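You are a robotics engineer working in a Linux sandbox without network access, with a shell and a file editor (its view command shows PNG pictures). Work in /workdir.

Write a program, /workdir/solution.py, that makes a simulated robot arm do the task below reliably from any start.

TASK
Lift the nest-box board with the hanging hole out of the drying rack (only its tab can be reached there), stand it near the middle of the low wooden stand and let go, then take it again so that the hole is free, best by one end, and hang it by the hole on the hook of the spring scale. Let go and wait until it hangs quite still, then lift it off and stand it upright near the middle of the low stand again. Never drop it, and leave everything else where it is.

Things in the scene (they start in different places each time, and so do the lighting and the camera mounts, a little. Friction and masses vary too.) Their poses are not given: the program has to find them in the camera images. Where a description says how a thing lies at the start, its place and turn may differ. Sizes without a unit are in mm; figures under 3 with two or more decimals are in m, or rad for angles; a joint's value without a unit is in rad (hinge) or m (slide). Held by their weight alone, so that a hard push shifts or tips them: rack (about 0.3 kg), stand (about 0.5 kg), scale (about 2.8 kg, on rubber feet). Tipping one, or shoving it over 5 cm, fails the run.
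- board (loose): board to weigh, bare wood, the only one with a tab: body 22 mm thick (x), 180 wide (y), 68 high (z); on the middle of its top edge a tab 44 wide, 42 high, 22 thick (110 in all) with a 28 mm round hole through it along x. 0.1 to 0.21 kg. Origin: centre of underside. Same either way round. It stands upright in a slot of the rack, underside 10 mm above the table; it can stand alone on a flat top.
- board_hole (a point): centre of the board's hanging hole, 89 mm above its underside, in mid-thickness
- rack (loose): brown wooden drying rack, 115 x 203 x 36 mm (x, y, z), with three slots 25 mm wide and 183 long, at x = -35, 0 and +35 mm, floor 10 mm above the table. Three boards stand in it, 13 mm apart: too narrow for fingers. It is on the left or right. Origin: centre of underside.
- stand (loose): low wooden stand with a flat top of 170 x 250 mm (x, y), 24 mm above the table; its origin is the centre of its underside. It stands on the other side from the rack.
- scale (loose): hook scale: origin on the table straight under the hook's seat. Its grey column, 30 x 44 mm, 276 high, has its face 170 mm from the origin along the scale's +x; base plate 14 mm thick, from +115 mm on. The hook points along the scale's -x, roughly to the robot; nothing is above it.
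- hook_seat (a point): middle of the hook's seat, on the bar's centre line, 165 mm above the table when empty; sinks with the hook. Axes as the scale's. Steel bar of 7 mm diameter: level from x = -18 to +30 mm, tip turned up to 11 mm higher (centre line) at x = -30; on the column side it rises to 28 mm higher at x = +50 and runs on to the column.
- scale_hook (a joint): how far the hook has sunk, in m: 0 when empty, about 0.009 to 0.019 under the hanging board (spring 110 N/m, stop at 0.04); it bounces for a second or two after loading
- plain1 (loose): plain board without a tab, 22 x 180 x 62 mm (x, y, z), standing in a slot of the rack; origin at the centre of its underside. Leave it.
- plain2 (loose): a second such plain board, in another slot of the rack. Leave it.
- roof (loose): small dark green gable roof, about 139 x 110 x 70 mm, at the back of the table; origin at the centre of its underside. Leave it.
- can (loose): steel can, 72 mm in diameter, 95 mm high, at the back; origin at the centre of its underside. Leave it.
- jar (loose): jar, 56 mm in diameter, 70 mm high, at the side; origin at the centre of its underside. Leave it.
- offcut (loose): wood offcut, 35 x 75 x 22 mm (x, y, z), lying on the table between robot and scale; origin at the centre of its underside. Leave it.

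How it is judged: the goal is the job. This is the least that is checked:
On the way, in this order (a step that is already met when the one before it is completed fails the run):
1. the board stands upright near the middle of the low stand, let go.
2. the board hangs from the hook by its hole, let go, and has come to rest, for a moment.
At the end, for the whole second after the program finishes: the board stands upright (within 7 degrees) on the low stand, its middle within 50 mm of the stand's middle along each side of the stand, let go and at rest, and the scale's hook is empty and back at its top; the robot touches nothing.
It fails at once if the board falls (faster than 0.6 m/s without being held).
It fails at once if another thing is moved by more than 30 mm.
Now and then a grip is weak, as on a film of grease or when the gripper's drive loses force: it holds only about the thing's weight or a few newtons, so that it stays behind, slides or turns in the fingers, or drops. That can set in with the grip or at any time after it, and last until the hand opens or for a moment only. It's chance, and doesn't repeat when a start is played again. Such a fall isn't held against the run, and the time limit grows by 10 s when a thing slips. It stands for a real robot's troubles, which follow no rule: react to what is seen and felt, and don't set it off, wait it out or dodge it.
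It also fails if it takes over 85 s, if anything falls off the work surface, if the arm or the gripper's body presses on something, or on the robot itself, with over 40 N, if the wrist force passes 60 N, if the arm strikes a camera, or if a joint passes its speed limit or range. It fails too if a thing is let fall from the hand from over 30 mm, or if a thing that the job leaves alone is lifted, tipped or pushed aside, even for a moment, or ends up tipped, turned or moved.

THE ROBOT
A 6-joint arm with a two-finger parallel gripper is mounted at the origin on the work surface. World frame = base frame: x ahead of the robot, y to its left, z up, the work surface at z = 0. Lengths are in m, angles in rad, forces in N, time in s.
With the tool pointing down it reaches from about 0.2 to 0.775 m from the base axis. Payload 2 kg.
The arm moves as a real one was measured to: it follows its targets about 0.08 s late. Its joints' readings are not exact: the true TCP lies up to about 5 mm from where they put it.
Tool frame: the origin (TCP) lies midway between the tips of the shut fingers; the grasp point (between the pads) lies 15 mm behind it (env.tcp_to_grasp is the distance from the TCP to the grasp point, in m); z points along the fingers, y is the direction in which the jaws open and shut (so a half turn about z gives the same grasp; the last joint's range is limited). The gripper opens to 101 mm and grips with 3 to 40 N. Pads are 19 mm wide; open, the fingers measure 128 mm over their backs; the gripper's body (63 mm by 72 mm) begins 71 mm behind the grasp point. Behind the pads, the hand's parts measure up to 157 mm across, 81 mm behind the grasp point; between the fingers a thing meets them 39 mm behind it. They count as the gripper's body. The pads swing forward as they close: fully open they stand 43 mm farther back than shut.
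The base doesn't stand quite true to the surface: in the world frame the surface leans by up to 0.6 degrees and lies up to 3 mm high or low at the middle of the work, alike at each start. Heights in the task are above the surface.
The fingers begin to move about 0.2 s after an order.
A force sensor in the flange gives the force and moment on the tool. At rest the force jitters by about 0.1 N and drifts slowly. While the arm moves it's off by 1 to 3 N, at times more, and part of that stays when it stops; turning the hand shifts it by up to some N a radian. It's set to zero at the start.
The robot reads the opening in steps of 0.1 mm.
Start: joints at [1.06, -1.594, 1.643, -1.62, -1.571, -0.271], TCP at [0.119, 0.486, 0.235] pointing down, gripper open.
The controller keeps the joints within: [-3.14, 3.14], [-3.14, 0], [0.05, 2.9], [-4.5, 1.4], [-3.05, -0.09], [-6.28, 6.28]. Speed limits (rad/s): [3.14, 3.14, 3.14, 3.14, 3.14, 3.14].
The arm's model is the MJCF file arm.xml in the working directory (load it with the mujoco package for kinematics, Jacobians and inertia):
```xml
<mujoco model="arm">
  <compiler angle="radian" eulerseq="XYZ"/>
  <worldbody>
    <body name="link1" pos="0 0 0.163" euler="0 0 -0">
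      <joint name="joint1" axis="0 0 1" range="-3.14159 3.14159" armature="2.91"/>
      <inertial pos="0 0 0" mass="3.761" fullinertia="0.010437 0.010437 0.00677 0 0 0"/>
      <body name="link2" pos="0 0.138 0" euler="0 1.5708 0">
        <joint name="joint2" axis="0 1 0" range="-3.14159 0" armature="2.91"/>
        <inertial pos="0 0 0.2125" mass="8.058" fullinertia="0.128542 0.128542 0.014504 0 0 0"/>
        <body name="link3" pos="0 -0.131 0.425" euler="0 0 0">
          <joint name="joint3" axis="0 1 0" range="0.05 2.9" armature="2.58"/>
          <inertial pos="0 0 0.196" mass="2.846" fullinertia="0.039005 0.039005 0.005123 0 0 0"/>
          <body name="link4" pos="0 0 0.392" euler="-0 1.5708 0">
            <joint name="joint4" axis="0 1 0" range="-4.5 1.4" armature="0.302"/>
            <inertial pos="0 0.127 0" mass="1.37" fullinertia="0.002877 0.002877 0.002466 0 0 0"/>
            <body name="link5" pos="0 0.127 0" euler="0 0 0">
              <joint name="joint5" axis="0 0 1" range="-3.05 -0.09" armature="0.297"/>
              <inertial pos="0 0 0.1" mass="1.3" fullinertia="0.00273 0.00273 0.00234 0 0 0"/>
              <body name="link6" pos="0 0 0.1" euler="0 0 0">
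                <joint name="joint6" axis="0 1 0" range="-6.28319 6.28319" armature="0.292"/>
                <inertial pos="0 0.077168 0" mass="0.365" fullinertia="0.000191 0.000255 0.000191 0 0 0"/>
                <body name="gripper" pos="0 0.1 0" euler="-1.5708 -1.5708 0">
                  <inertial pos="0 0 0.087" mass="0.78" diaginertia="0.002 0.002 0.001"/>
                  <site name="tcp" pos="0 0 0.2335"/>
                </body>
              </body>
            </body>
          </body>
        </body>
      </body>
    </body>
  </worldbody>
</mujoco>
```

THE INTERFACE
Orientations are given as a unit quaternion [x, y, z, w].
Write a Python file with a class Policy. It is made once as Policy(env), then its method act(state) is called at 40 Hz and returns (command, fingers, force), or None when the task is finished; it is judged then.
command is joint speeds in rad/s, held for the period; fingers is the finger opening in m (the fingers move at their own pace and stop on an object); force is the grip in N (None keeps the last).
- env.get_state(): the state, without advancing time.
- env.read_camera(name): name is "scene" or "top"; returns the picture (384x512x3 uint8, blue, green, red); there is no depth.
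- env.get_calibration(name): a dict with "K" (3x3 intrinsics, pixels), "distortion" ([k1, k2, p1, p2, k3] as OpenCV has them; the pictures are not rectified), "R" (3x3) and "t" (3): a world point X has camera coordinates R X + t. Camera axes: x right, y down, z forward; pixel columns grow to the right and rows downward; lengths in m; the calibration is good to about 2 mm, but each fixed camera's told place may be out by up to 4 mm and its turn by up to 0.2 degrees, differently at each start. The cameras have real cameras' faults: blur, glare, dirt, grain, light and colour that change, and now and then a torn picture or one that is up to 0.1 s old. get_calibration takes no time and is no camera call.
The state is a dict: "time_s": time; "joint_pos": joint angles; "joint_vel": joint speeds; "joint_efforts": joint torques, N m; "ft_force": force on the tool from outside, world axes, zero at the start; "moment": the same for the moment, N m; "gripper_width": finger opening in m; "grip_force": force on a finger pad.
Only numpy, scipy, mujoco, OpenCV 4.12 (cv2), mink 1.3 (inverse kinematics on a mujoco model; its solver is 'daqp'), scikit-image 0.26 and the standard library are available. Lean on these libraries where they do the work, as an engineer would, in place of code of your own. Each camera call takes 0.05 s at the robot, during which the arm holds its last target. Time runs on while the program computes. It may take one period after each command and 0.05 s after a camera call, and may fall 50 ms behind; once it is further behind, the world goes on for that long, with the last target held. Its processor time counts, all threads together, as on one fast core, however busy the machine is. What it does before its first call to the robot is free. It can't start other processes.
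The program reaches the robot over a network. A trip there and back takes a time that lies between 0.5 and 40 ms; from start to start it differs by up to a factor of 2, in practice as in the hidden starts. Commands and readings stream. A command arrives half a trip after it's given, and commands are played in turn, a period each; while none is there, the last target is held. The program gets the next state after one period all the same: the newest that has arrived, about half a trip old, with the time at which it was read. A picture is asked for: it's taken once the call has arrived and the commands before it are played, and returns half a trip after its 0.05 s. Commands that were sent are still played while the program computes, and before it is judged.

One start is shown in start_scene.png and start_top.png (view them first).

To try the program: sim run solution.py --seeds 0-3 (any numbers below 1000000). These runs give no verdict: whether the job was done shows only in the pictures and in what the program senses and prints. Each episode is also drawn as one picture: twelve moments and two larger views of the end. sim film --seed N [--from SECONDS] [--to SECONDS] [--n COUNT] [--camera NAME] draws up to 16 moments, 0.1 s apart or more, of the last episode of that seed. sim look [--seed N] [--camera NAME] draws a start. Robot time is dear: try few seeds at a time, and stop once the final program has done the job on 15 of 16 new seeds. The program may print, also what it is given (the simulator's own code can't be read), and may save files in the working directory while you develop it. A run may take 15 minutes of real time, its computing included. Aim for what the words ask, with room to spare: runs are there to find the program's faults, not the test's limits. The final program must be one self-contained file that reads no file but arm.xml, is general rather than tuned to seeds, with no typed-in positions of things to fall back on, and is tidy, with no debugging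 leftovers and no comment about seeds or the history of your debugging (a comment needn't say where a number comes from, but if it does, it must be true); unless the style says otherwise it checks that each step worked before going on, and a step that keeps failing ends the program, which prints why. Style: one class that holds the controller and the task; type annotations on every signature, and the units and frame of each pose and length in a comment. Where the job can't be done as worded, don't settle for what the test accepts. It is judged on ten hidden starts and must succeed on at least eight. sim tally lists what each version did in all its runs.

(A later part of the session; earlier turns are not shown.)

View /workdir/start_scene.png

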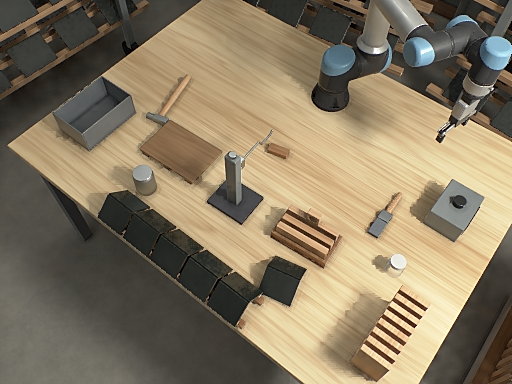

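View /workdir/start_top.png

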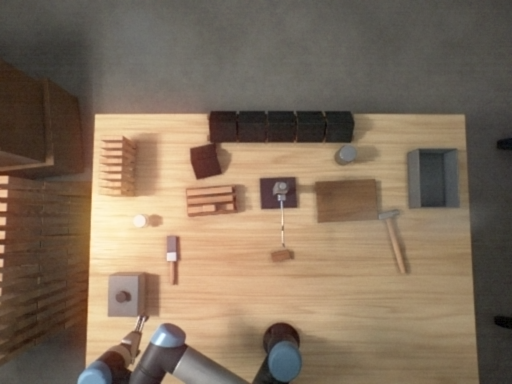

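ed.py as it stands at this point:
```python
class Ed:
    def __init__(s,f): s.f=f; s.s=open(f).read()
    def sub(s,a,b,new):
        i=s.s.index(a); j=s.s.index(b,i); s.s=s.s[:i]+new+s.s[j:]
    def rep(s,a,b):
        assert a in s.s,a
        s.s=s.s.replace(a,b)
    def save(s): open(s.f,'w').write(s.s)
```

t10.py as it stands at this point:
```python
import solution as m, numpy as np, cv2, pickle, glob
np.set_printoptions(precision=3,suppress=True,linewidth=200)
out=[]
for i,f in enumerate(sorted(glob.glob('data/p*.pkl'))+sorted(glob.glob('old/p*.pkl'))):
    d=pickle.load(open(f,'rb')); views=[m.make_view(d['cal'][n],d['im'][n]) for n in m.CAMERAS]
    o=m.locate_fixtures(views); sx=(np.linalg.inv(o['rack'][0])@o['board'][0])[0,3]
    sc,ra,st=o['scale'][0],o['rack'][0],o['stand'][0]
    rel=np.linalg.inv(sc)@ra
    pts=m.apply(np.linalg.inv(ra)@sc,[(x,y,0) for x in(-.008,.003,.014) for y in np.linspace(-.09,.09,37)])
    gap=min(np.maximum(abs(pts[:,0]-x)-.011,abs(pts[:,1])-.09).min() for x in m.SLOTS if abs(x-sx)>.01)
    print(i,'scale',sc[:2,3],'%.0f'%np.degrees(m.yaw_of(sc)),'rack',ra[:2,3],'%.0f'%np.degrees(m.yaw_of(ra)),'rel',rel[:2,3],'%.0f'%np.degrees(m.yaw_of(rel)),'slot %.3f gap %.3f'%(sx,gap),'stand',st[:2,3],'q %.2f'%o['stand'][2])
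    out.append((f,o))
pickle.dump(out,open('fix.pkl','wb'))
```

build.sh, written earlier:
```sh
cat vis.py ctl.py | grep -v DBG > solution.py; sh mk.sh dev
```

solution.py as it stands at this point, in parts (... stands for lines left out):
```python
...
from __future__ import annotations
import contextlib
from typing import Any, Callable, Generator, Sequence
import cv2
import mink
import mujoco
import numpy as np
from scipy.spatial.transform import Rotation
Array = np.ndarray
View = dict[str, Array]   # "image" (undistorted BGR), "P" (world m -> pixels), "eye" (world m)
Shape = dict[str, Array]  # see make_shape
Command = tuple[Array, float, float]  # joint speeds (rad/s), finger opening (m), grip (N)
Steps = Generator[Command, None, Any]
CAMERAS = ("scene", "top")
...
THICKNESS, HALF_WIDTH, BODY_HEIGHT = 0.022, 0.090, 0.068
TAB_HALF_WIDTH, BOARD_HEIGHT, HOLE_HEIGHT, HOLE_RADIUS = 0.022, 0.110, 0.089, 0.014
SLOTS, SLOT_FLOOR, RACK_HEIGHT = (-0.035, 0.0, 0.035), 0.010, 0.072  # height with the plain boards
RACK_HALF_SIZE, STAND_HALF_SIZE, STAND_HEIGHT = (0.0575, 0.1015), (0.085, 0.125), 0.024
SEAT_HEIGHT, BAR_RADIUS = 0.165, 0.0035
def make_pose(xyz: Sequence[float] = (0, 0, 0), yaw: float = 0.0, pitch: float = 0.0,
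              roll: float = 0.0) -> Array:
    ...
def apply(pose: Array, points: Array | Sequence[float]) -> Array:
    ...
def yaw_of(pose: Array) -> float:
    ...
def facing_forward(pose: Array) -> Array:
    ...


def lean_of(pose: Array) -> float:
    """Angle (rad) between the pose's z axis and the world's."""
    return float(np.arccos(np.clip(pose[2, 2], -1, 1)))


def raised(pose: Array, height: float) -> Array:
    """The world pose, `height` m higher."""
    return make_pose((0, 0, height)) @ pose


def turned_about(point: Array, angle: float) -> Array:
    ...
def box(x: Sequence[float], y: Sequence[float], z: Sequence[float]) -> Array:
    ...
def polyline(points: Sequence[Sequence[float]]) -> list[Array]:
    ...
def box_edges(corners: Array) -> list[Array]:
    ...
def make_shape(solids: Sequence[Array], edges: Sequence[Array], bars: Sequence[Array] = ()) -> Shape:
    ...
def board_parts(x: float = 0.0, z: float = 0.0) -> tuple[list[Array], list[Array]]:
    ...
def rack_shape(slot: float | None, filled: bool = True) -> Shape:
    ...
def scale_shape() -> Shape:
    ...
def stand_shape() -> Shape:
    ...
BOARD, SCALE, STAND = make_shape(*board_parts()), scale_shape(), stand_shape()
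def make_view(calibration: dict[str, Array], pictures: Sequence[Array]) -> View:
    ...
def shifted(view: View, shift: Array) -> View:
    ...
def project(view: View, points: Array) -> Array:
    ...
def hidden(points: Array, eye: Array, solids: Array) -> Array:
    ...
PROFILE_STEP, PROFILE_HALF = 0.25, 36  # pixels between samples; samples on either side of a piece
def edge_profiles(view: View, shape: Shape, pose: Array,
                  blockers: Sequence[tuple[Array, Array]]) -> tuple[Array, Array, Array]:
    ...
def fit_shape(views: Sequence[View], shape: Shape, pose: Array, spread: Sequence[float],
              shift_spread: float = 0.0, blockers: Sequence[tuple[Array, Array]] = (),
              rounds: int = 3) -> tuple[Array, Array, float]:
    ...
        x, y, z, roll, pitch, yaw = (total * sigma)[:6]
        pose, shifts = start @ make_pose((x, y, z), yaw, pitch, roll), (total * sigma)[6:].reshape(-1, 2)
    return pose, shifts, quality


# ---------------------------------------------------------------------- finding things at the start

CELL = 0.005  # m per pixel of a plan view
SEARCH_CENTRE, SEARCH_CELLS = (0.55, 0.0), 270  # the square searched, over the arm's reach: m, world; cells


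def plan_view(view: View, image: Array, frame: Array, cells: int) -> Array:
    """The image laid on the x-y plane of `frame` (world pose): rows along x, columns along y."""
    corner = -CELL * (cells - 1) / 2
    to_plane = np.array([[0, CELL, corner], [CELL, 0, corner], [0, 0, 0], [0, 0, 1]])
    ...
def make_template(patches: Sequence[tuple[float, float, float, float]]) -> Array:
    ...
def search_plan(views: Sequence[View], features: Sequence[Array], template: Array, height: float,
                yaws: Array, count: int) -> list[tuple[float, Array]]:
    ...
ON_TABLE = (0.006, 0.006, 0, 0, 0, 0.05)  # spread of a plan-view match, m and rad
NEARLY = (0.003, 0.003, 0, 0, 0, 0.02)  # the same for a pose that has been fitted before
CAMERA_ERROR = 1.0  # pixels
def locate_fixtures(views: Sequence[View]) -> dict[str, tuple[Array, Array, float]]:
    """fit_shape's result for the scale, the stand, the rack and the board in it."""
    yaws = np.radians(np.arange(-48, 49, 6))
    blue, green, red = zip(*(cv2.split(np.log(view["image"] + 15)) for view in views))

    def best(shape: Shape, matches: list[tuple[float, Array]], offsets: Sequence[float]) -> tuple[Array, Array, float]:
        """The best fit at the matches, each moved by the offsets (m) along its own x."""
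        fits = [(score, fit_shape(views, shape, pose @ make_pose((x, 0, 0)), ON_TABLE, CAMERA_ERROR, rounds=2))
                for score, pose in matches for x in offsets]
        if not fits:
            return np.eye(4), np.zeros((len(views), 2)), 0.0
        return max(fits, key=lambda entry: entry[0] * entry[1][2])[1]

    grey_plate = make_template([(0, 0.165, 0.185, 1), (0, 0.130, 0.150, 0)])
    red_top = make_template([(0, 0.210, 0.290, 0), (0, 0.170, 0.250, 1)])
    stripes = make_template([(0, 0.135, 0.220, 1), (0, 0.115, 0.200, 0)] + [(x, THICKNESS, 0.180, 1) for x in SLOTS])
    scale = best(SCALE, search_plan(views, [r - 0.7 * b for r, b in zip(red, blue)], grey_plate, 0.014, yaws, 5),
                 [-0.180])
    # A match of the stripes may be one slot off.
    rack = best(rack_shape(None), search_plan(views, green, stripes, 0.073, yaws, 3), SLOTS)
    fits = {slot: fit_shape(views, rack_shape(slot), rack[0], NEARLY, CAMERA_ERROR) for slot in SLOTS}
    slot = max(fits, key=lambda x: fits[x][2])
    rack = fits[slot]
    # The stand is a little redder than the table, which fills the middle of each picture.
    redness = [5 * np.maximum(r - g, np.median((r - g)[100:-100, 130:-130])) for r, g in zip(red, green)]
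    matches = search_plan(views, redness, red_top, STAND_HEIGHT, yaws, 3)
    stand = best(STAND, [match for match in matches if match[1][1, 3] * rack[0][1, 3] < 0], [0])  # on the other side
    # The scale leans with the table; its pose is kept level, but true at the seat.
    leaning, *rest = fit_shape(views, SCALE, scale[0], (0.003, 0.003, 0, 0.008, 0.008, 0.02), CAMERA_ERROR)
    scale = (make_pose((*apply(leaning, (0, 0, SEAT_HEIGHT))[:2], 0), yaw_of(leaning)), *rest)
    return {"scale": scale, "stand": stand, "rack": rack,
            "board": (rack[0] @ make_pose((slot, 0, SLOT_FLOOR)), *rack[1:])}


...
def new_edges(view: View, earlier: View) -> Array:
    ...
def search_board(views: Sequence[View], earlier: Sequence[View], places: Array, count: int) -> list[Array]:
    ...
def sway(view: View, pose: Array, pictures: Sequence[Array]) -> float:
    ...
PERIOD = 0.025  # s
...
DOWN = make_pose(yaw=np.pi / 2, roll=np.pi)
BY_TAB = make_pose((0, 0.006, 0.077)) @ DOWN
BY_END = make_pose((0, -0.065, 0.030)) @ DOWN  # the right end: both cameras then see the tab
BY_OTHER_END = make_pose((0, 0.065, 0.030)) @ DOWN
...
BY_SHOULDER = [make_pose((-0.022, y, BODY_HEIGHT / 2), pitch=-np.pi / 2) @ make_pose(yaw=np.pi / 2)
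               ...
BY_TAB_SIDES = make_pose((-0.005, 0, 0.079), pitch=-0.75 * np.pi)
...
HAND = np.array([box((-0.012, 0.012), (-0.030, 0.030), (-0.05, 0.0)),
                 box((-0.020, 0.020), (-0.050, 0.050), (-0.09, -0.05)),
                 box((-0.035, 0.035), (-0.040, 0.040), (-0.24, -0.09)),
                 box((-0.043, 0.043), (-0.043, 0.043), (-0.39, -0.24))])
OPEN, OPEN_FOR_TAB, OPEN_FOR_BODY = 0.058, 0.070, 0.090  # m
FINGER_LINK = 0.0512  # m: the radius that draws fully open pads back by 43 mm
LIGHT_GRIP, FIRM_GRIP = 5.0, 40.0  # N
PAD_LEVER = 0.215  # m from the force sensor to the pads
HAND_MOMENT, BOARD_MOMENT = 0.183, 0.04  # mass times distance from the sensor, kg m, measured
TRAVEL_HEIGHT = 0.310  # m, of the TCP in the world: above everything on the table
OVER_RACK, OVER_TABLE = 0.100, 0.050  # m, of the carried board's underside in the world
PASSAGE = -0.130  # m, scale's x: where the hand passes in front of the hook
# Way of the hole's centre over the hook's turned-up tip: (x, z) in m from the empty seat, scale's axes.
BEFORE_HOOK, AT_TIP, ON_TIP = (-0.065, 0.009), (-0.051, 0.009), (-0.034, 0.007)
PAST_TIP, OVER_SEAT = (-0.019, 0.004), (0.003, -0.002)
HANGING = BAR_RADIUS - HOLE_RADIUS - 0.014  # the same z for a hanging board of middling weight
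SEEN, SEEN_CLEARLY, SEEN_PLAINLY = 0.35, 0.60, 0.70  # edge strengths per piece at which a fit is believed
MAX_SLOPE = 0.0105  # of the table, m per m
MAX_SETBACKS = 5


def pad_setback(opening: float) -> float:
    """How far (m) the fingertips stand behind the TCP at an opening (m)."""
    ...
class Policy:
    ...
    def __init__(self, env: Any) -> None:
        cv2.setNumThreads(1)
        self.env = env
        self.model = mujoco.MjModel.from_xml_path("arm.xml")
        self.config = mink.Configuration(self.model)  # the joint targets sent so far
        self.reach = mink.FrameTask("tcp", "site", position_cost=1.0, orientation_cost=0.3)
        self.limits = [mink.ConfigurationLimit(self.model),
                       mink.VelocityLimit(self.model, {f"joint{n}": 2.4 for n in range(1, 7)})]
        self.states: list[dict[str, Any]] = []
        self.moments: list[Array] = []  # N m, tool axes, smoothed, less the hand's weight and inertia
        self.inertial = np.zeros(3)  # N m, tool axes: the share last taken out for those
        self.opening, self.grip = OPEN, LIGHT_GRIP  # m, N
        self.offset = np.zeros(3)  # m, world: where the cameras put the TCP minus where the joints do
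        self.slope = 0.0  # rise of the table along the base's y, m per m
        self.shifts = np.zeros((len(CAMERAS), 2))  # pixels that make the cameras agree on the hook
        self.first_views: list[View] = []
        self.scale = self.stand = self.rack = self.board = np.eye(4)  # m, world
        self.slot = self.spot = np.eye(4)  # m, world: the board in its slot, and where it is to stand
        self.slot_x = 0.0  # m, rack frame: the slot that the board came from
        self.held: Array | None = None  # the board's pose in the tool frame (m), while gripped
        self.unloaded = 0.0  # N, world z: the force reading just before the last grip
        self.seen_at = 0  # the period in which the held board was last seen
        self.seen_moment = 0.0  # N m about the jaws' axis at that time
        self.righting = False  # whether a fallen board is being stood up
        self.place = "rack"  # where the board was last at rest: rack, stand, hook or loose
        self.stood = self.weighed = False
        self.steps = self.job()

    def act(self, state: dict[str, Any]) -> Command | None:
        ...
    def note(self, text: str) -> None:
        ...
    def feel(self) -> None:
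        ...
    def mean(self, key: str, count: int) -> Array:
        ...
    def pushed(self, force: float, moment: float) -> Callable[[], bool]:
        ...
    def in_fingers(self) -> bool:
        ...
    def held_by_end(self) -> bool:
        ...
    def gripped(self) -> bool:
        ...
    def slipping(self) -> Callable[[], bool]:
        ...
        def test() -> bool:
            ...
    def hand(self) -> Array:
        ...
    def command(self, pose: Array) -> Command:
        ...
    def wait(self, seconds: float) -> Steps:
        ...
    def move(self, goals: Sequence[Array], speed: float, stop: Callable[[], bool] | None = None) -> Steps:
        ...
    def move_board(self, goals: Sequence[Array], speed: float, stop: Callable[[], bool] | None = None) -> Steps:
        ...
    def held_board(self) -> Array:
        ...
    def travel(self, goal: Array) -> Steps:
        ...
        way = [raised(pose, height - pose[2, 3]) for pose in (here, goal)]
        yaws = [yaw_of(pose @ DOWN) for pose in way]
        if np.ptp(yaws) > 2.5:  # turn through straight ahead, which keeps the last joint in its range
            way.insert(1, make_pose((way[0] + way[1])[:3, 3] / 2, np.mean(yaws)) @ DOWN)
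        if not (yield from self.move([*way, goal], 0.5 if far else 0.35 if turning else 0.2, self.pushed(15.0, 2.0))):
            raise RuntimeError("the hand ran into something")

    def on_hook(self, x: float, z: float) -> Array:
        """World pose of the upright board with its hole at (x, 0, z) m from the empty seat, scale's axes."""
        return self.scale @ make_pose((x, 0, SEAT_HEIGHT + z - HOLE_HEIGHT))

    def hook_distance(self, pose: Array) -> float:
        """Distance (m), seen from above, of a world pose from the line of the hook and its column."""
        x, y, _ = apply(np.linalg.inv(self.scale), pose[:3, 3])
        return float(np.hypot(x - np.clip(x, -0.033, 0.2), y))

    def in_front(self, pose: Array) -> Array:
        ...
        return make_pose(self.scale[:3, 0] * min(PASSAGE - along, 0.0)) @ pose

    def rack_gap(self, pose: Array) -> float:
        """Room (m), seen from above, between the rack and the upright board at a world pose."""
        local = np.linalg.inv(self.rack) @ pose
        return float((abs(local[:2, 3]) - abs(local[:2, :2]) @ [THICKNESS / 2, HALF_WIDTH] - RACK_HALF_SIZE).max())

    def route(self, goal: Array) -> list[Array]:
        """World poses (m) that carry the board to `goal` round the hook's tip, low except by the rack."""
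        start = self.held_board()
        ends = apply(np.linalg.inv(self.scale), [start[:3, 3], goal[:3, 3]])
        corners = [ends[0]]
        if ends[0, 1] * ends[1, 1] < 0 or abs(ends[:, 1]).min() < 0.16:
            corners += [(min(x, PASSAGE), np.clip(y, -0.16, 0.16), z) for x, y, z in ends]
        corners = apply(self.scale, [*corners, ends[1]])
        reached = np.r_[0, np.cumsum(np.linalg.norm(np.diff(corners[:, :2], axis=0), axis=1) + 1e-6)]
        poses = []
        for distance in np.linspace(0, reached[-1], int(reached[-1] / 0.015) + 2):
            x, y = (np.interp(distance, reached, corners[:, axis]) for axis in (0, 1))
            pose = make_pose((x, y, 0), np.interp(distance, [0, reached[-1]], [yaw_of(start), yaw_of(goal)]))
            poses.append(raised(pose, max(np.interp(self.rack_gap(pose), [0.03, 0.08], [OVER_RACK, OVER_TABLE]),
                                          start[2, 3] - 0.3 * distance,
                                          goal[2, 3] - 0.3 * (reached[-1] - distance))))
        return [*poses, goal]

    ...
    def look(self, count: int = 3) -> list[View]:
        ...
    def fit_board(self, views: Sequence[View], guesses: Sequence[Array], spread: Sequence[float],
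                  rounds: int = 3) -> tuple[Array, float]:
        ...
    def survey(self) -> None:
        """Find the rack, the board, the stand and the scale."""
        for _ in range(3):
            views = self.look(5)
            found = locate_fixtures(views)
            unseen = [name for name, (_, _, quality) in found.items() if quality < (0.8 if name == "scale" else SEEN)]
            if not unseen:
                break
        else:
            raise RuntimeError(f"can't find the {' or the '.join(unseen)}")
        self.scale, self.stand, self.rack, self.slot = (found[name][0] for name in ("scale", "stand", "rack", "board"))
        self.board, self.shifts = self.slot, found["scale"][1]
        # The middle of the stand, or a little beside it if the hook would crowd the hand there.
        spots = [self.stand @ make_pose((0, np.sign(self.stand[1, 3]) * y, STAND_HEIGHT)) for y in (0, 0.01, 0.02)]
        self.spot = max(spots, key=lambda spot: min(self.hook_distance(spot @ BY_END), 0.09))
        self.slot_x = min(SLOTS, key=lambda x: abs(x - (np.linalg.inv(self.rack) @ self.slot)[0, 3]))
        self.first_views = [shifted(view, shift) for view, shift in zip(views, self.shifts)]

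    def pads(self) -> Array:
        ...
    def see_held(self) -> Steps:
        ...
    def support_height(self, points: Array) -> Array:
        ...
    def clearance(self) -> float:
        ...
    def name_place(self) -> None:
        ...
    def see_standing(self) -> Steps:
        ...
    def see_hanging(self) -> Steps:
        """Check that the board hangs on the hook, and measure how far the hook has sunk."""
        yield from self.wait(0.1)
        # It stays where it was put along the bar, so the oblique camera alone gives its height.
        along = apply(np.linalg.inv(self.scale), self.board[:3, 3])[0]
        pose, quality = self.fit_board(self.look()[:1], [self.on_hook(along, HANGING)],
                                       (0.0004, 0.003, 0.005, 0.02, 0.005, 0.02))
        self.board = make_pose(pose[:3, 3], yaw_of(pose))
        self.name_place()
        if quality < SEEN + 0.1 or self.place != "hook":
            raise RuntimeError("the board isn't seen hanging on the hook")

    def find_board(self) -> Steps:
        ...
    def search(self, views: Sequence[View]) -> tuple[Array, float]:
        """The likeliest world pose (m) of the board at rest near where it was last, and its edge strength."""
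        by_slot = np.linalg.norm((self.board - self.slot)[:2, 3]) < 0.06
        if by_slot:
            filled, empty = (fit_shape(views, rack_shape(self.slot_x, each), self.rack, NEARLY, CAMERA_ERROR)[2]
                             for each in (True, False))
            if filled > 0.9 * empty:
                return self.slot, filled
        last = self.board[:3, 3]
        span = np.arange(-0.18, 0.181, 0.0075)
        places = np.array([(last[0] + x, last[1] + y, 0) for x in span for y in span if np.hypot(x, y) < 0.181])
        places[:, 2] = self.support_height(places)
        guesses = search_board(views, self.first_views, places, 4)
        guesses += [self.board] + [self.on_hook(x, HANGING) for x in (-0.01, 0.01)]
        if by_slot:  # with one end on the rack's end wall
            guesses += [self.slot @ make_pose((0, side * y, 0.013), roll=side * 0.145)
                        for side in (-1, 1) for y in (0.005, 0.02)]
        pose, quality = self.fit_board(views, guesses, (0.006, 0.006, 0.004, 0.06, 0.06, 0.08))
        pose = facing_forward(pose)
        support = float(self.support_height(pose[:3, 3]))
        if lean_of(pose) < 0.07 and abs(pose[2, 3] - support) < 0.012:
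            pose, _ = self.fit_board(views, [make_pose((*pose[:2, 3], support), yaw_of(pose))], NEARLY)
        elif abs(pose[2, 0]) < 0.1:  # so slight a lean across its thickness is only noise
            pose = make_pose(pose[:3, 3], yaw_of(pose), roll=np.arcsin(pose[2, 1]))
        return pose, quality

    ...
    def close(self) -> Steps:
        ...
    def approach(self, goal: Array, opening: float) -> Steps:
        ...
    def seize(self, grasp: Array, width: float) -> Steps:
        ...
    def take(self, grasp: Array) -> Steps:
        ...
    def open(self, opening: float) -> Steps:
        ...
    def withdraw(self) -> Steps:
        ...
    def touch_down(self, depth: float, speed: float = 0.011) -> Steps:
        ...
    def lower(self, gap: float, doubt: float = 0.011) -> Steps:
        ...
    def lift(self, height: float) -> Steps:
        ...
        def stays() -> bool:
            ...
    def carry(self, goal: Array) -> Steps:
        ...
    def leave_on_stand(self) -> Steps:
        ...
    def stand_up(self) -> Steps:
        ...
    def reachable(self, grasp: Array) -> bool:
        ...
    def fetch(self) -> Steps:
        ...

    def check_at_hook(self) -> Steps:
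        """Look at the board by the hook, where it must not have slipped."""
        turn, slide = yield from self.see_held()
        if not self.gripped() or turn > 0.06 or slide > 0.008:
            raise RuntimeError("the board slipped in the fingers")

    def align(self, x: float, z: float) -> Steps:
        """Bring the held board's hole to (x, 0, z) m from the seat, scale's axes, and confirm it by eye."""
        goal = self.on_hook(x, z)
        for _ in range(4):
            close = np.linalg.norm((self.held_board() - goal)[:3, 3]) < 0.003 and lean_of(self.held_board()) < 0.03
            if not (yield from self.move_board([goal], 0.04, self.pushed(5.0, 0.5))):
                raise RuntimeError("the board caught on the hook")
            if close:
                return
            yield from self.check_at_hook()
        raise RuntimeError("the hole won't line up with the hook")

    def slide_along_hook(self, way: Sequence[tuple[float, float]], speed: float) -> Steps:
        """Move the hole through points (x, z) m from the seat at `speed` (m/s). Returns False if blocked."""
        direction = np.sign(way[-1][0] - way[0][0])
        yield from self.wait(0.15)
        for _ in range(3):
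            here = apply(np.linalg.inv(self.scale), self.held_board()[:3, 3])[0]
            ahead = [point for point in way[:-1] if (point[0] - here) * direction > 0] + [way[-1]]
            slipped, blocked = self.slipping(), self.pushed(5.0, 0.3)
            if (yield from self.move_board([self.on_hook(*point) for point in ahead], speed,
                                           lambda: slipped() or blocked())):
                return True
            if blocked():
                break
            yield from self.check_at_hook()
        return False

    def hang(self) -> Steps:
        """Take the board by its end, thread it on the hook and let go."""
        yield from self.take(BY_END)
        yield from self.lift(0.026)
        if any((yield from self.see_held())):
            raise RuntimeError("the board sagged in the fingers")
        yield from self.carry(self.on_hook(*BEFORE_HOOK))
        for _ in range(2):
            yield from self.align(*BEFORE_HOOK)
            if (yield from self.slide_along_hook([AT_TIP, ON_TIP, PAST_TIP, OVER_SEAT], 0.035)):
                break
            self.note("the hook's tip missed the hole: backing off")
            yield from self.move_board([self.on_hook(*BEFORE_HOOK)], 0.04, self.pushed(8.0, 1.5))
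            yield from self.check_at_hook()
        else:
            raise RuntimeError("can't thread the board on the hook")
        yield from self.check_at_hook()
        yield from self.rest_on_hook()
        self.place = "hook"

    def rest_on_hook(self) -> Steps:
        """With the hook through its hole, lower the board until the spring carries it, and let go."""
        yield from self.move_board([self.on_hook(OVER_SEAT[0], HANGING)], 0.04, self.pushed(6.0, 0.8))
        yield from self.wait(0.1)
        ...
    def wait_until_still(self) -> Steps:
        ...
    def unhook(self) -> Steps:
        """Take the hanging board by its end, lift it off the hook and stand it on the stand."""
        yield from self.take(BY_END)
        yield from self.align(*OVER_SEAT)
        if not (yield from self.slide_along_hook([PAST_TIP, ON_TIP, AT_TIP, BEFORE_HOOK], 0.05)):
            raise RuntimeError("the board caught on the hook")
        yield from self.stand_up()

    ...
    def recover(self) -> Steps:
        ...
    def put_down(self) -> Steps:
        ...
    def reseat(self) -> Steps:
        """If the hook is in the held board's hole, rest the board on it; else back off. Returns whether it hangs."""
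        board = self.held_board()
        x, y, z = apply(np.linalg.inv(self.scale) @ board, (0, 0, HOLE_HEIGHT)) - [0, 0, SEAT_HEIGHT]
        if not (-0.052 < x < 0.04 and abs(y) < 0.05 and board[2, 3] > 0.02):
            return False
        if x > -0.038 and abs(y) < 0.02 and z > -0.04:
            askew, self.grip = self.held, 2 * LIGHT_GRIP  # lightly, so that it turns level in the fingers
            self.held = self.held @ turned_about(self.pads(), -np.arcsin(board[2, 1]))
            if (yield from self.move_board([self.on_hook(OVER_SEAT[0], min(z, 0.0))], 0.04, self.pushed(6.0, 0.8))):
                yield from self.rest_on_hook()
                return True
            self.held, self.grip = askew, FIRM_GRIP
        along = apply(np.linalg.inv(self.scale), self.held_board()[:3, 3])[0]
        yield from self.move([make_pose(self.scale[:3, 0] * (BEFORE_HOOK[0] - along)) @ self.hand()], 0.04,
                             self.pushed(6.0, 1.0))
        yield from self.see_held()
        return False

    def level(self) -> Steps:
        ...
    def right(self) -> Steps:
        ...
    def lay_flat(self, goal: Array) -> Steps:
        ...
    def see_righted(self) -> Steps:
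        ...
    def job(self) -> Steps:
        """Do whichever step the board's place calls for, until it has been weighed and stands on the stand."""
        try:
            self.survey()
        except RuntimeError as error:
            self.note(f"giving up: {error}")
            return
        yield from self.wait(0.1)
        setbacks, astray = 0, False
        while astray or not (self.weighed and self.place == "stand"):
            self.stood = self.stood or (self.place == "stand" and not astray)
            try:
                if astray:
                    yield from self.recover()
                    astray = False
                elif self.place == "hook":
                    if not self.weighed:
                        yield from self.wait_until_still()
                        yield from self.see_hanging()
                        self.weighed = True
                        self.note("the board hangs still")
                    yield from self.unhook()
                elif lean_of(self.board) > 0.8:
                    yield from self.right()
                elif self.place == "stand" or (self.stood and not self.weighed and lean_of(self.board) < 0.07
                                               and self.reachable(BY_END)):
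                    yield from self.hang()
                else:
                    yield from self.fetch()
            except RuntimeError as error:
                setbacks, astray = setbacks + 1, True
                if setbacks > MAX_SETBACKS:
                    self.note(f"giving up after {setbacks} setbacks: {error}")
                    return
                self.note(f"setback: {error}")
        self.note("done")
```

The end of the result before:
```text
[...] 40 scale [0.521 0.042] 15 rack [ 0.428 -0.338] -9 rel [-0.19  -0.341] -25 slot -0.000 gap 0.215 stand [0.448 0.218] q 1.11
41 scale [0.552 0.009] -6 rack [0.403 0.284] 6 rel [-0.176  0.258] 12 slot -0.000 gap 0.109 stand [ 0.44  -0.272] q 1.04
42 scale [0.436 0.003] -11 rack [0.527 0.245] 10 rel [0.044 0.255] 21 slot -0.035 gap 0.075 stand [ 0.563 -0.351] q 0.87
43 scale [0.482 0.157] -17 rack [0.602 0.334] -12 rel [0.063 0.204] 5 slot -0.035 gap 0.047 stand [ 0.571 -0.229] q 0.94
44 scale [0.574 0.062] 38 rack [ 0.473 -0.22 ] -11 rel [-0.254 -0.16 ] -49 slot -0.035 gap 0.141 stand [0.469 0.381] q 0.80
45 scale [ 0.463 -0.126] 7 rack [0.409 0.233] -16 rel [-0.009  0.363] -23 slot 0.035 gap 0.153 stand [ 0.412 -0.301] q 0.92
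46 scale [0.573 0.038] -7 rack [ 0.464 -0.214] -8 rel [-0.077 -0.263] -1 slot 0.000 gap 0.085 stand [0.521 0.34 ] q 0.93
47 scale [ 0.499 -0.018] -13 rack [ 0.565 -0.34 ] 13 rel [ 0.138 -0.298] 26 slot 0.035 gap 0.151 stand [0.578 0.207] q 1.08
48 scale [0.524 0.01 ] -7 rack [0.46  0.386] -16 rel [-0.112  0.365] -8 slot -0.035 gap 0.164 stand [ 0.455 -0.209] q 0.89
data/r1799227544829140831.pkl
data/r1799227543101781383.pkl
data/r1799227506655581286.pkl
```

```bash
cd /workdir && python - <<'E'
import solution as m, numpy as np, pickle, glob
np.set_printoptions(precision=3,suppress=True,linewidth=200)
seen=set()
for f in sorted(glob.glob('data/r*.pkl')):
    d=pickle.load(open(f,'rb'))
    if 'rack' not in d: continue
    sc,ra=d['scale'],d['rack']
    key=tuple(np.round(np.r_[sc[:2,3],ra[:2,3]],2))
    rel=np.linalg.inv(sc)@ra
    if key in seen or abs(rel[1,3])>0.21: continue
    seen.add(key)
    b=[l['board'] for l in d['looks']]
    print(f,sc[:2,3],ra[:2,3],'rel',rel[:2,3],'%.0f'%np.degrees(m.yaw_of(rel)), [ (np.linalg.inv(ra)@x)[0,3].round(3) for x in b[1:2]])
E
sim look --seed 2001 --camera top; sim look --seed 2002 --camera top; sim tally | tail -8
```

```text
data/r1799227543101781383.pkl [ 0.515 -0.098] [ 0.558 -0.21 ] rel [ 0.033 -0.115] 11 [np.float64(-0.035)]
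picture: /workdir/pics/look_4.png
picture: /workdir/pics/look_5.png
version 13, fa.py: 1 runs, on seeds 7; peak wrist force 17 N, highest fall 24 mm, largest shift of a thing to be left alone 0 mm
version 14, fb.py: 1 runs, on seeds 8; peak wrist force 12 N, highest fall 0 mm, largest shift of a thing to be left alone 0 mm
version 15, fd.py: 1 runs, on seeds 9; peak wrist force 4 N, highest fall 56 mm, largest shift of a thing to be left alone 0 mm
version 16, fc.py: 1 runs, on seeds 5; peak wrist force 17 N, highest fall 48 mm, largest shift of a thing to be left alone 0 mm
version 17, fa.py: 1 runs, on seeds 7; peak wrist force 23 N, highest fall 8 mm, largest shift of a thing to be left alone 0 mm
version 18, fb.py: 2 runs, on seeds 10-11; peak wrist force 14 N, highest fall 20 mm, largest shift of a thing to be left alone 2 mm
version 19, dev.py: 4 runs, on seeds 103,127,2001,2007; peak wrist force 47 N, highest fall 1 mm, largest shift of a thing to be left alone 18 mm
version 20, solution.py as it stands: 8 runs, on seeds 2000-2007; peak wrist force 47 N, highest fall 1 mm, largest shift of a thing to be left alone 1 mm
```

View /workdir/pics/look_4.png

View /workdir/pics/look_5.png

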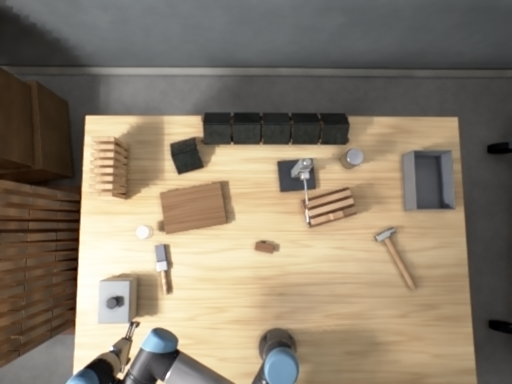

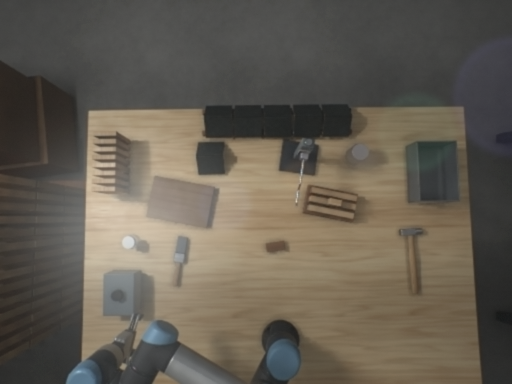

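```bash
cd /workdir && cat > t11.py <<'E'
import solution as m, numpy as np, cv2, pickle, glob
np.set_printoptions(precision=3,suppress=True,linewidth=200)
yaws=np.radians(np.arange(-48,49,6))
T=m.make_template([(0, 0.210, 0.290, 0), (0, 0.170, 0.250, 1)])
for i,(f,o) in enumerate(pickle.load(open('fix.pkl','rb'))):
    d=pickle.load(open(f,'rb')); views=[m.make_view(d['cal'][n],d['im'][n]) for n in m.CAMERAS]
    blue, green, red = zip(*(cv2.split(np.log(view["image"] + 15)) for view in views))
    truth=o['stand'][0][:2,3] if i!=32 else np.array([.55,.39])
    F={'red':[5*np.maximum(r-g,np.median((r-g)[100:-100,130:-130])) for r,g in zip(red,green)],
       'dark':[-2*g for g in green],
       'both':[5*(r-g)-g for r,g in zip(red,green)]}
    s=f'{i:2d}'
    for k,ft in F.items():
        ms=[x for x in m.search_plan(views,ft,T,m.STAND_HEIGHT,yaws,12) if x[1][1,3]*o['rack'][0][1,3]<0 and np.hypot(*x[1][:2,3])<.775][:3]
        r=[(np.linalg.norm(p[:2,3]-truth)<.03,sc,m.fit_shape(views,m.STAND,p,m.ON_TABLE,1,rounds=2)[2]) for sc,p in ms]
        t=[(n,a,b) for n,(ok,a,b) in enumerate(r) if ok]; fl=max([(a*b,a,b) for ok,a,b in r if not ok],default=(0,0,0))
        s+=f' | {k} '+('#%d %.2f q%.2f'%t[0] if t else '------ -----')+' false %.2f q%.2f'%fl[1:]
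    print(s)
E
python t11.py
```

```text
 0 | red #0 0.64 q1.15 false 0.40 q0.20 | dark #0 0.66 q0.92 false 0.49 q0.73 | both #0 0.66 q0.92 false 0.41 q0.32
 1 | red #0 0.89 q1.09 false 0.38 q0.50 | dark #0 0.67 q1.07 false 0.41 q0.18 | both #0 0.82 q1.09 false 0.36 q0.23
 2 | red #0 0.69 q0.99 false 0.33 q0.19 | dark #0 0.65 q0.99 false 0.49 q0.57 | both #0 0.71 q0.99 false 0.34 q0.22
 3 | red #0 0.79 q1.10 false 0.37 q0.44 | dark #0 0.71 q1.10 false 0.45 q0.82 | both #0 0.78 q1.10 false 0.42 q0.44
 4 | red #0 0.89 q1.27 false 0.44 q0.32 | dark #0 0.79 q1.29 false 0.33 q0.33 | both #0 0.87 q1.29 false 0.47 q0.26
 5 | red #0 0.87 q1.13 false 0.40 q0.30 | dark #0 0.64 q1.12 false 0.44 q0.37 | both #0 0.81 q1.12 false 0.42 q0.40
 6 | red #0 0.80 q0.94 false 0.26 q0.42 | dark #0 0.58 q0.92 false 0.47 q0.63 | both #0 0.73 q0.92 false 0.34 q0.15
 7 | red #0 0.81 q1.01 false 0.32 q0.09 | dark #0 0.66 q1.01 false 0.44 q0.61 | both #0 0.78 q1.01 false 0.42 q0.14
 8 | red #0 0.76 q0.91 false 0.22 q0.16 | dark #0 0.57 q0.39 false 0.47 q0.40 | both #0 0.71 q0.88 false 0.41 q0.24
 9 | red #0 0.66 q1.11 false 0.21 q0.12 | dark ------ ----- false 0.46 q0.74 | both #0 0.57 q1.11 false 0.36 q0.37
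10 | red #0 0.77 q1.33 false 0.30 q0.25 | dark #0 0.65 q1.34 false 0.42 q0.30 | both #0 0.72 q1.33 false 0.35 q0.46
11 | red #0 0.86 q0.95 false 0.29 q0.36 | dark #0 0.67 q0.77 false 0.52 q0.52 | both #0 0.81 q0.95 false 0.46 q0.16
12 | red #0 0.73 q1.11 false 0.00 q0.00 | dark #0 0.67 q1.11 false 0.49 q0.67 | both #0 0.74 q1.11 false 0.00 q0.00
13 | red #0 0.87 q0.91 false 0.35 q0.48 | dark #0 0.58 q0.91 false 0.45 q0.69 | both #0 0.78 q0.91 false 0.32 q0.10
14 | red #0 0.61 q0.85 false 0.32 q0.21 | dark ------ ----- false 0.37 q0.83 | both #0 0.46 q0.84 false 0.43 q0.43
15 | red #0 0.87 q0.99 false 0.34 q0.33 | dark #0 0.49 q0.81 false 0.44 q0.27 | both #0 0.80 q0.99 false 0.36 q0.29
16 | red #0 0.79 q0.85 false 0.20 q0.17 | dark #2 0.41 q0.78 false 0.44 q0.44 | both #0 0.65 q0.86 false 0.36 q0.24
17 | red #0 0.88 q0.73 false 0.41 q0.33 | dark #0 0.68 q0.74 false 0.50 q0.64 | both #0 0.85 q0.73 false 0.36 q0.33
18 | red #0 0.84 q1.35 false 0.24 q0.69 | dark #0 0.65 q1.35 false 0.43 q1.01 | both #0 0.79 q1.36 false 0.43 q0.51
19 | red #0 0.74 q1.05 false 0.32 q0.25 | dark #0 0.69 q1.05 false 0.51 q0.78 | both #0 0.75 q1.05 false 0.31 q0.19
20 | red #0 0.89 q0.68 false 0.27 q0.21 | dark #0 0.58 q0.67 false 0.41 q0.15 | both #0 0.82 q0.68 false 0.33 q0.16
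21 | red #0 0.84 q0.80 false 0.21 q0.12 | dark #1 0.48 q0.78 false 0.50 q0.47 | both #0 0.75 q0.80 false 0.30 q0.19
22 | red #0 0.83 q0.80 false 0.39 q0.22 | dark #0 0.65 q0.80 false 0.39 q0.11 | both #0 0.78 q0.79 false 0.41 q0.23
23 | red #0 0.62 q0.95 false 0.35 q0.46 | dark #0 0.63 q0.77 false 0.44 q0.22 | both #0 0.67 q0.95 false 0.42 q0.28
24 | red #0 0.90 q1.12 false 0.22 q0.11 | dark #0 0.64 q1.12 false 0.42 q0.19 | both #0 0.84 q1.12 false 0.37 q0.41
25 | red #0 0.73 q0.90 false 0.38 q0.16 | dark #0 0.61 q0.90 false 0.40 q0.15 | both #0 0.72 q0.90 false 0.39 q0.15
26 | red #0 0.82 q1.21 false 0.37 q0.40 | dark #0 0.68 q1.23 false 0.40 q0.14 | both #0 0.79 q1.23 false 0.00 q0.00
27 | red #0 0.63 q0.54 false 0.37 q0.17 | dark #0 0.65 q0.45 false 0.45 q0.49 | both #0 0.60 q0.54 false 0.42 q0.11
28 | red #0 0.78 q1.13 false 0.36 q0.19 | dark #0 0.62 q0.89 false 0.50 q0.54 | both #0 0.70 q1.14 false 0.42 q0.24
29 | red #0 0.77 q1.40 false 0.43 q0.50 | dark #1 0.52 q1.14 false 0.52 q0.59 | both #0 0.67 q1.40 false 0.52 q0.61
30 | red #0 0.91 q1.39 false 0.34 q0.56 | dark #0 0.78 q1.18 false 0.51 q0.77 | both #0 0.86 q1.39 false 0.39 q0.77
31 | red #0 0.77 q1.07 false 0.43 q0.40 | dark #0 0.69 q1.07 false 0.50 q0.50 | both #0 0.75 q1.07 false 0.43 q0.34
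32 | red #2 0.29 q1.15 false 0.41 q0.28 | dark #0 0.69 q1.15 false 0.44 q0.25 | both #0 0.59 q1.03 false 0.44 q0.28
33 | red #0 0.88 q0.85 false 0.21 q0.13 | dark #0 0.78 q0.83 false 0.44 q0.17 | both #0 0.86 q0.85 false 0.33 q0.11
34 | red #0 0.75 q1.14 false 0.28 q0.44 | dark #0 0.66 q0.98 false 0.39 q0.70 | both #0 0.73 q1.14 false 0.38 q0.46
35 | red #0 0.82 q0.83 false 0.24 q0.07 | dark #0 0.72 q0.77 false 0.46 q0.59 | both #0 0.77 q0.82 false 0.00 q0.00
36 | red #0 0.92 q0.93 false 0.25 q0.12 | dark #0 0.71 q0.93 false 0.00 q0.00 | both #0 0.88 q0.93 false 0.00 q0.00
37 | red #0 0.80 q1.09 false 0.24 q0.45 | dark #0 0.62 q0.89 false 0.49 q0.37 | both #0 0.73 q1.09 false 0.38 q0.43
38 | red #0 0.86 q1.06 false 0.25 q0.26 | dark #0 0.70 q0.85 false 0.46 q0.45 | both #0 0.81 q1.06 false 0.35 q0.25
39 | red #0 0.79 q0.72 false 0.21 q0.36 | dark #0 0.49 q0.70 false 0.44 q0.48 | both #0 0.70 q0.70 false 0.44 q0.10
40 | red #0 0.85 q1.11 false 0.39 q0.17 | dark #0 0.68 q0.87 false 0.46 q0.79 | both #0 0.78 q1.11 false 0.34 q0.48
41 | red #0 0.88 q1.04 false 0.24 q0.33 | dark #0 0.79 q1.04 false 0.40 q0.42 | both #0 0.86 q1.04 false 0.00 q0.00
42 | red #0 0.88 q0.87 false 0.24 q0.12 | dark #0 0.56 q0.88 false 0.48 q0.71 | both #0 0.80 q0.87 false 0.42 q0.23
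43 | red #0 0.89 q0.94 false 0.30 q0.08 | dark #0 0.70 q0.93 false 0.00 q0.00 | both #0 0.84 q0.93 false 0.43 q0.12
44 | red #0 0.89 q0.80 false 0.32 q0.26 | dark #0 0.64 q0.78 false 0.41 q0.18 | both #0 0.83 q0.79 false 0.30 q0.24
45 | red #0 0.84 q0.92 false 0.33 q0.53 | dark #0 0.67 q0.92 false 0.44 q0.51 | both #0 0.79 q0.92 false 0.31 q0.29
46 | red #0 0.68 q0.93 false 0.28 q0.35 | dark #0 0.65 q0.92 false 0.45 q0.41 | both #0 0.70 q0.92 false 0.41 q0.23
47 | red #0 0.87 q1.08 false 0.19 q0.19 | dark #0 0.57 q1.08 false 0.40 q0.21 | both #0 0.80 q1.08 false 0.37 q0.33
48 | red #0 0.84 q0.89 false 0.35 q0.21 | dark #2 0.37 q0.88 false 0.45 q0.64 | both #0 0.72 q0.88 false 0.38 q0.09
```

```bash
cd /workdir && cp ctl.py old/ctl_v20.py && cp vis.py old/vis_v20.py && python - <<'E'
from ed import Ed
e=Ed('vis.py')
e.rep('''    # The stand is a little redder than the table, which fills the middle of each picture.
''','''    # The stand is a little redder than the table, which fills the middle of each picture; under glare, only darker.
''')
e.rep('''    matches = search_plan(views, redness, red_top, STAND_HEIGHT, yaws, 3)
    stand = best(STAND, [match for match in matches if match[1][1, 3] * rack[0][1, 3] < 0], [0])  # on the other side
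''','''    matches = []
    for features in (redness, [5 * (r - g) - g for r, g in zip(red, green)]):
        matches += [(score, pose) for score, pose in search_plan(views, features, red_top, STAND_HEIGHT, yaws, 12)
                    if pose[1, 3] * rack[0][1, 3] < 0 and np.hypot(*pose[:2, 3]) < REACH][:3]  # on the other side
    stand = best(STAND, matches, [0])
''')
e.rep('''CELL = 0.005  # m per pixel of a plan view
''','''REACH = 0.775  # m from the base axis
CELL = 0.005  # m per pixel of a plan view
''')
e.save()
e=Ed('ctl.py')
e.rep('''PAST_TIP, OVER_SEAT = (-0.019, 0.004), (0.003, -0.002)
HANGING = BAR_RADIUS - HOLE_RADIUS - 0.014  # the same z for a hanging board of middling weight
''','''PAST_TIP, OVER_SEAT = (-0.019, 0.004), (0.003, 0.0)
HANGING = BAR_RADIUS - HOLE_RADIUS - 0.014  # the same z for a hanging board of middling weight
LEVEL_SEAT = (-0.006, 0.017)  # the same x, least and most, for a board that rests on the level part of the bar
ROOMY = 0.008  # m between the hanging board and the boards left in the rack
''')
e.rep('''        self.held: Array | None = None''','''        self.seat_x, self.seat_yaw = OVER_SEAT[0], 0.0  # m and rad, scale frame: where the board is to hang
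        self.held: Array | None = None''')
e.rep('''        self.stood = self.weighed = False
''','''        self.stood = self.weighed = False
        self.obstructed = False  # whether the rack has proved to leave the board no room to hang
''')
e.rep('''    def on_hook(self, x: float, z: float) -> Array:
        """World pose of the upright board with its hole at (x, 0, z) m from the empty seat, scale's axes."""
        return self.scale @ make_pose((x, 0, SEAT_HEIGHT + z - HOLE_HEIGHT))
''','''    def on_hook(self, x: float, z: float, yaw: float = 0.0) -> Array:
        """World pose of the upright board with its hole at (x, 0, z) m from the empty seat; scale's axes, rad."""
        return self.scale @ make_pose((x, 0, SEAT_HEIGHT + z - HOLE_HEIGHT), yaw)

    def on_seat(self, z: float) -> Array:
        """Like on_hook, at the place and turn chosen for the board."""
        return self.on_hook(self.seat_x, z, self.seat_yaw)
''')
e.rep('''    def route(self, goal''','''    def plain_gap(self, pose: Array) -> float:
        """Room (m), seen from above, between the boards left in the rack and the upright board at a world pose."""
        footprint = np.mgrid[-1:1:3j, -1:1:91j, 0:1].reshape(3, -1).T * [THICKNESS / 2, HALF_WIDTH, 0]
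        x, y, _ = apply(np.linalg.inv(self.rack) @ pose, footprint).T
        return min(float(np.maximum(abs(x - slot) - THICKNESS / 2, abs(y) - HALF_WIDTH).min())
                   for slot in SLOTS if slot != self.slot_x)

    def choose_seat(self) -> None:
        """Choose where the board is to hang: square in mid-seat, unless the boards in the rack stand under that."""
        def merit(seat: tuple[float, float]) -> float:
            gap = self.plain_gap(self.on_hook(seat[0], HANGING, seat[1]))
            return min(gap, ROOMY) - 0.1 * abs(seat[0] - OVER_SEAT[0]) - 0.01 * abs(seat[1])

        places = np.arange(LEVEL_SEAT[0] - 0.003, LEVEL_SEAT[1] + 0.003, 0.002)
        self.seat_x, self.seat_yaw = max(((x, yaw) for x in places for yaw in np.linspace(-0.2, 0.2, 9)), key=merit)
        self.note(f"DBG seat {self.seat_x:.3f} {self.seat_yaw:.2f} gap {self.plain_gap(self.on_seat(0)):.4f}")

    def route(self, goal''')
e.rep('''        self.first_views = [shifted(view, shift) for view, shift in zip(views, self.shifts)]
''','''        self.first_views = [shifted(view, shift) for view, shift in zip(views, self.shifts)]
        self.choose_seat()
''')
e.rep('''        along = apply(np.linalg.inv(self.scale), self.board[:3, 3])[0]
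        pose, quality = self.fit_board(self.look()[:1], [self.on_hook(along, HANGING)],
                                       (0.0004, 0.003, 0.005, 0.02, 0.005, 0.02))
''','''        along = float(np.clip(apply(np.linalg.inv(self.scale), self.board[:3, 3])[0], *LEVEL_SEAT))
        guesses = [self.on_hook(along, HANGING, yaw) for yaw in np.unique(np.linspace(0, self.seat_yaw, 5))]
        pose, quality = self.fit_board(self.look()[:1], guesses, (0.0004, 0.003, 0.005, 0.02, 0.005, 0.02))
''')
e.rep('''lean {np.degrees(lean_of(pose)):.1f}")
        self.board = make_pose(pose[:3, 3], yaw_of(pose))''','''lean {np.degrees(lean_of(pose)):.1f} yaw {yaw_of(pose)-yaw_of(self.scale):.3f}")
        self.board = make_pose(pose[:3, 3], yaw_of(pose))''')
e.rep('''        guesses += [self.board] + [self.on_hook(x, HANGING) for x in (-0.01, 0.01)]
''','''        guesses += [self.board] + [self.on_hook(x, HANGING) for x in LEVEL_SEAT] + [self.on_seat(HANGING)]
''')
e.rep('''    def align(self, x: float, z: float) -> Steps:
        """Bring the held board's hole to (x, 0, z) m from the seat, scale's axes, and confirm it by eye."""
        goal = self.on_hook(x, z)
''','''    def align(self, goal: Array) -> Steps:
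        """Bring the held board to a world pose (m) by the hook, and confirm it by eye."""
''')
e.rep("yield from self.align(*BEFORE_HOOK)","yield from self.align(self.on_hook(*BEFORE_HOOK))")
e.rep('''            if (yield from self.slide_along_hook([AT_TIP, ON_TIP, PAST_TIP, OVER_SEAT], 0.035)):
''','''            if (yield from self.slide_along_hook([AT_TIP, ON_TIP, PAST_TIP, (self.seat_x, OVER_SEAT[1])], 0.035)):
''')
e.rep('''        yield from self.check_at_hook()
        yield from self.rest_on_hook()
        self.place = "hook"

    def rest_on_hook(self) -> Steps:
        """With the hook through its hole, lower the board until the spring carries it, and let go."""
        yield from self.move_board([self.on_hook(OVER_SEAT[0], HANGING)], 0.04, self.pushed(6.0, 0.8))
        yield from self.wait(0.1)
        yield from self.withdraw()
''','''        yield from self.check_at_hook()
        if (yield from self.rest_on_hook()):
            self.place = "hook"
        else:
            self.obstructed = True
            yield from self.leave_hook()

    def rest_on_hook(self) -> Steps:
        """With the hook through its hole, lower the board onto it and let go. Returns False if there is no room."""
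        if self.plain_gap(self.on_hook(*OVER_SEAT)) < ROOMY and not (yield from self.pass_plain_boards()):
            return False
        yield from self.move_board([self.on_seat(HANGING)], 0.04, self.pushed(6.0, 0.8))
        yield from self.wait(0.1)
        yield from self.withdraw()
        return True

    def pass_plain_boards(self) -> Steps:
        """Creep down past the tops of the boards in the rack, giving way if they are met. Returns whether it could."""
        for _ in range(2):
            yield from self.move_board([self.on_seat(0.002)], 0.04, self.pushed(5.0, 0.5))
            yield from self.wait(0.25)
            if (yield from self.move_board([self.on_seat(-0.011)], 0.010, self.pushed(3.0, 0.2))):
                return True
            self.note("the board met those in the rack")
            yield from self.move_board([self.on_seat(0.002)], 0.04)
            self.seat_x += 0.003 * np.sign(self.seat_x - OVER_SEAT[0])
        return False
''')
e.rep('''        yield from self.take(BY_END)
        yield from self.align(*OVER_SEAT)
        if not''','''        too_low = RACK_HEIGHT + 0.008 - (self.board @ BY_END)[2, 3]  # m: the rack may stand under the fingers
        yield from self.take(raised(BY_END, max(too_low, 0.0)))
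        yield from self.leave_hook()

    def leave_hook(self) -> Steps:
        """Raise the held board off the hook's seat, draw it over the tip and stand it on the stand."""
        along = apply(np.linalg.inv(self.scale), self.held_board()[:3, 3])[0]
        yield from self.align(self.on_hook(along, OVER_SEAT[1], yaw_of(np.linalg.inv(self.scale) @ self.held_board())))
        if not''')
e.rep('''            if (yield from self.move_board([self.on_hook(OVER_SEAT[0], min(z, 0.0))], 0.04, self.pushed(6.0, 0.8))):
                yield from self.rest_on_hook()
                return True
''','''            over_seat = yield from self.move_board([self.on_seat(min(z, 0.0))], 0.04, self.pushed(6.0, 0.8))
            if over_seat and (yield from self.rest_on_hook()):
                return True
''')
e.rep('''        while astray or not (self.weighed and self.place == "stand"):''','''        while astray or not (self.place == "stand" and (self.weighed or self.obstructed)):''')
e.rep('''        self.note("done")''','''        self.note("done" if self.weighed else "giving up: the boards in the rack leave the board no room to hang")''')
e.save()
E
sh build.sh; python t10.py | awk '{print $1,$(NF-4),$(NF-3),$(NF-2),$NF}' | tr '\n' ';'; grep -n "def raised" -A3 solution.py
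```

```text
0 stand [0.491 0.323] 1.15;1 [ 0.425 -0.366] 1.09;2 [ 0.442 -0.227] 0.99;3 [ 0.423 -0.311] 1.10;4 [ 0.573 -0.296] 1.27;5 [0.475 0.36 ] 1.13;6 [ 0.454 -0.179] 0.94;7 [ 0.485 -0.296] 1.01;8 [ 0.543 -0.261] 0.91;9 stand [0.556 0.219] 1.11;10 stand [0.566 0.197] 1.33;11 [ 0.444 -0.258] 0.95;12 [ 0.513 -0.249] 1.11;13 0.505 -0.32 ] 0.91;14 stand [0.391 0.253] 0.85;15 stand [0.552 0.348] 0.99;16 [ 0.592 -0.368] 0.85;17 [ 0.414 -0.209] 0.73;18 stand [0.479 0.405] 1.35;19 [ 0.352 -0.276] 1.05;20 [ 0.609 -0.248] 0.68;21 [ 0.554 -0.356] 0.80;22 [ 0.53 -0.183] 0.80;23 stand [0.516 0.238] 0.95;24 stand [0.598 0.185] 1.12;25 [ 0.528 -0.243] 0.90;26 0.439 -0.31 ] 1.21;27 [ 0.448 -0.254] 0.54;28 stand [0.543 0.317] 1.13;29 stand [0.395 0.325] 1.40;30 [0.389 0.31 ] 1.39;31 [ 0.401 -0.325] 1.07;32 stand [0.55 0.387] 1.03;33 [ 0.501 -0.219] 0.85;34 stand [0.455 0.243] 1.14;35 0.607 -0.24 ] 0.83;36 [ 0.498 -0.213] 0.93;37 [0.485 0.19 ] 1.09;38 stand [0.478 0.266] 1.06;39 [ 0.604 -0.367] 0.72;40 stand [0.448 0.218] 1.11;41 [ 0.44 -0.272] 1.04;42 [ 0.563 -0.351] 0.87;43 [ 0.571 -0.229] 0.94;44 stand [0.469 0.381] 0.80;45 [ 0.412 -0.301] 0.92;46 stand [0.518 0.339] 0.92;47 stand [0.578 0.207] 1.08;48 [ 0.455 -0.209] 0.89;69:def raised(pose: Array, height: float) -> Array:
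70-    """The world pose, `height` m higher."""
71-    return make_pose((0, 0, height)) @ pose
72-
```

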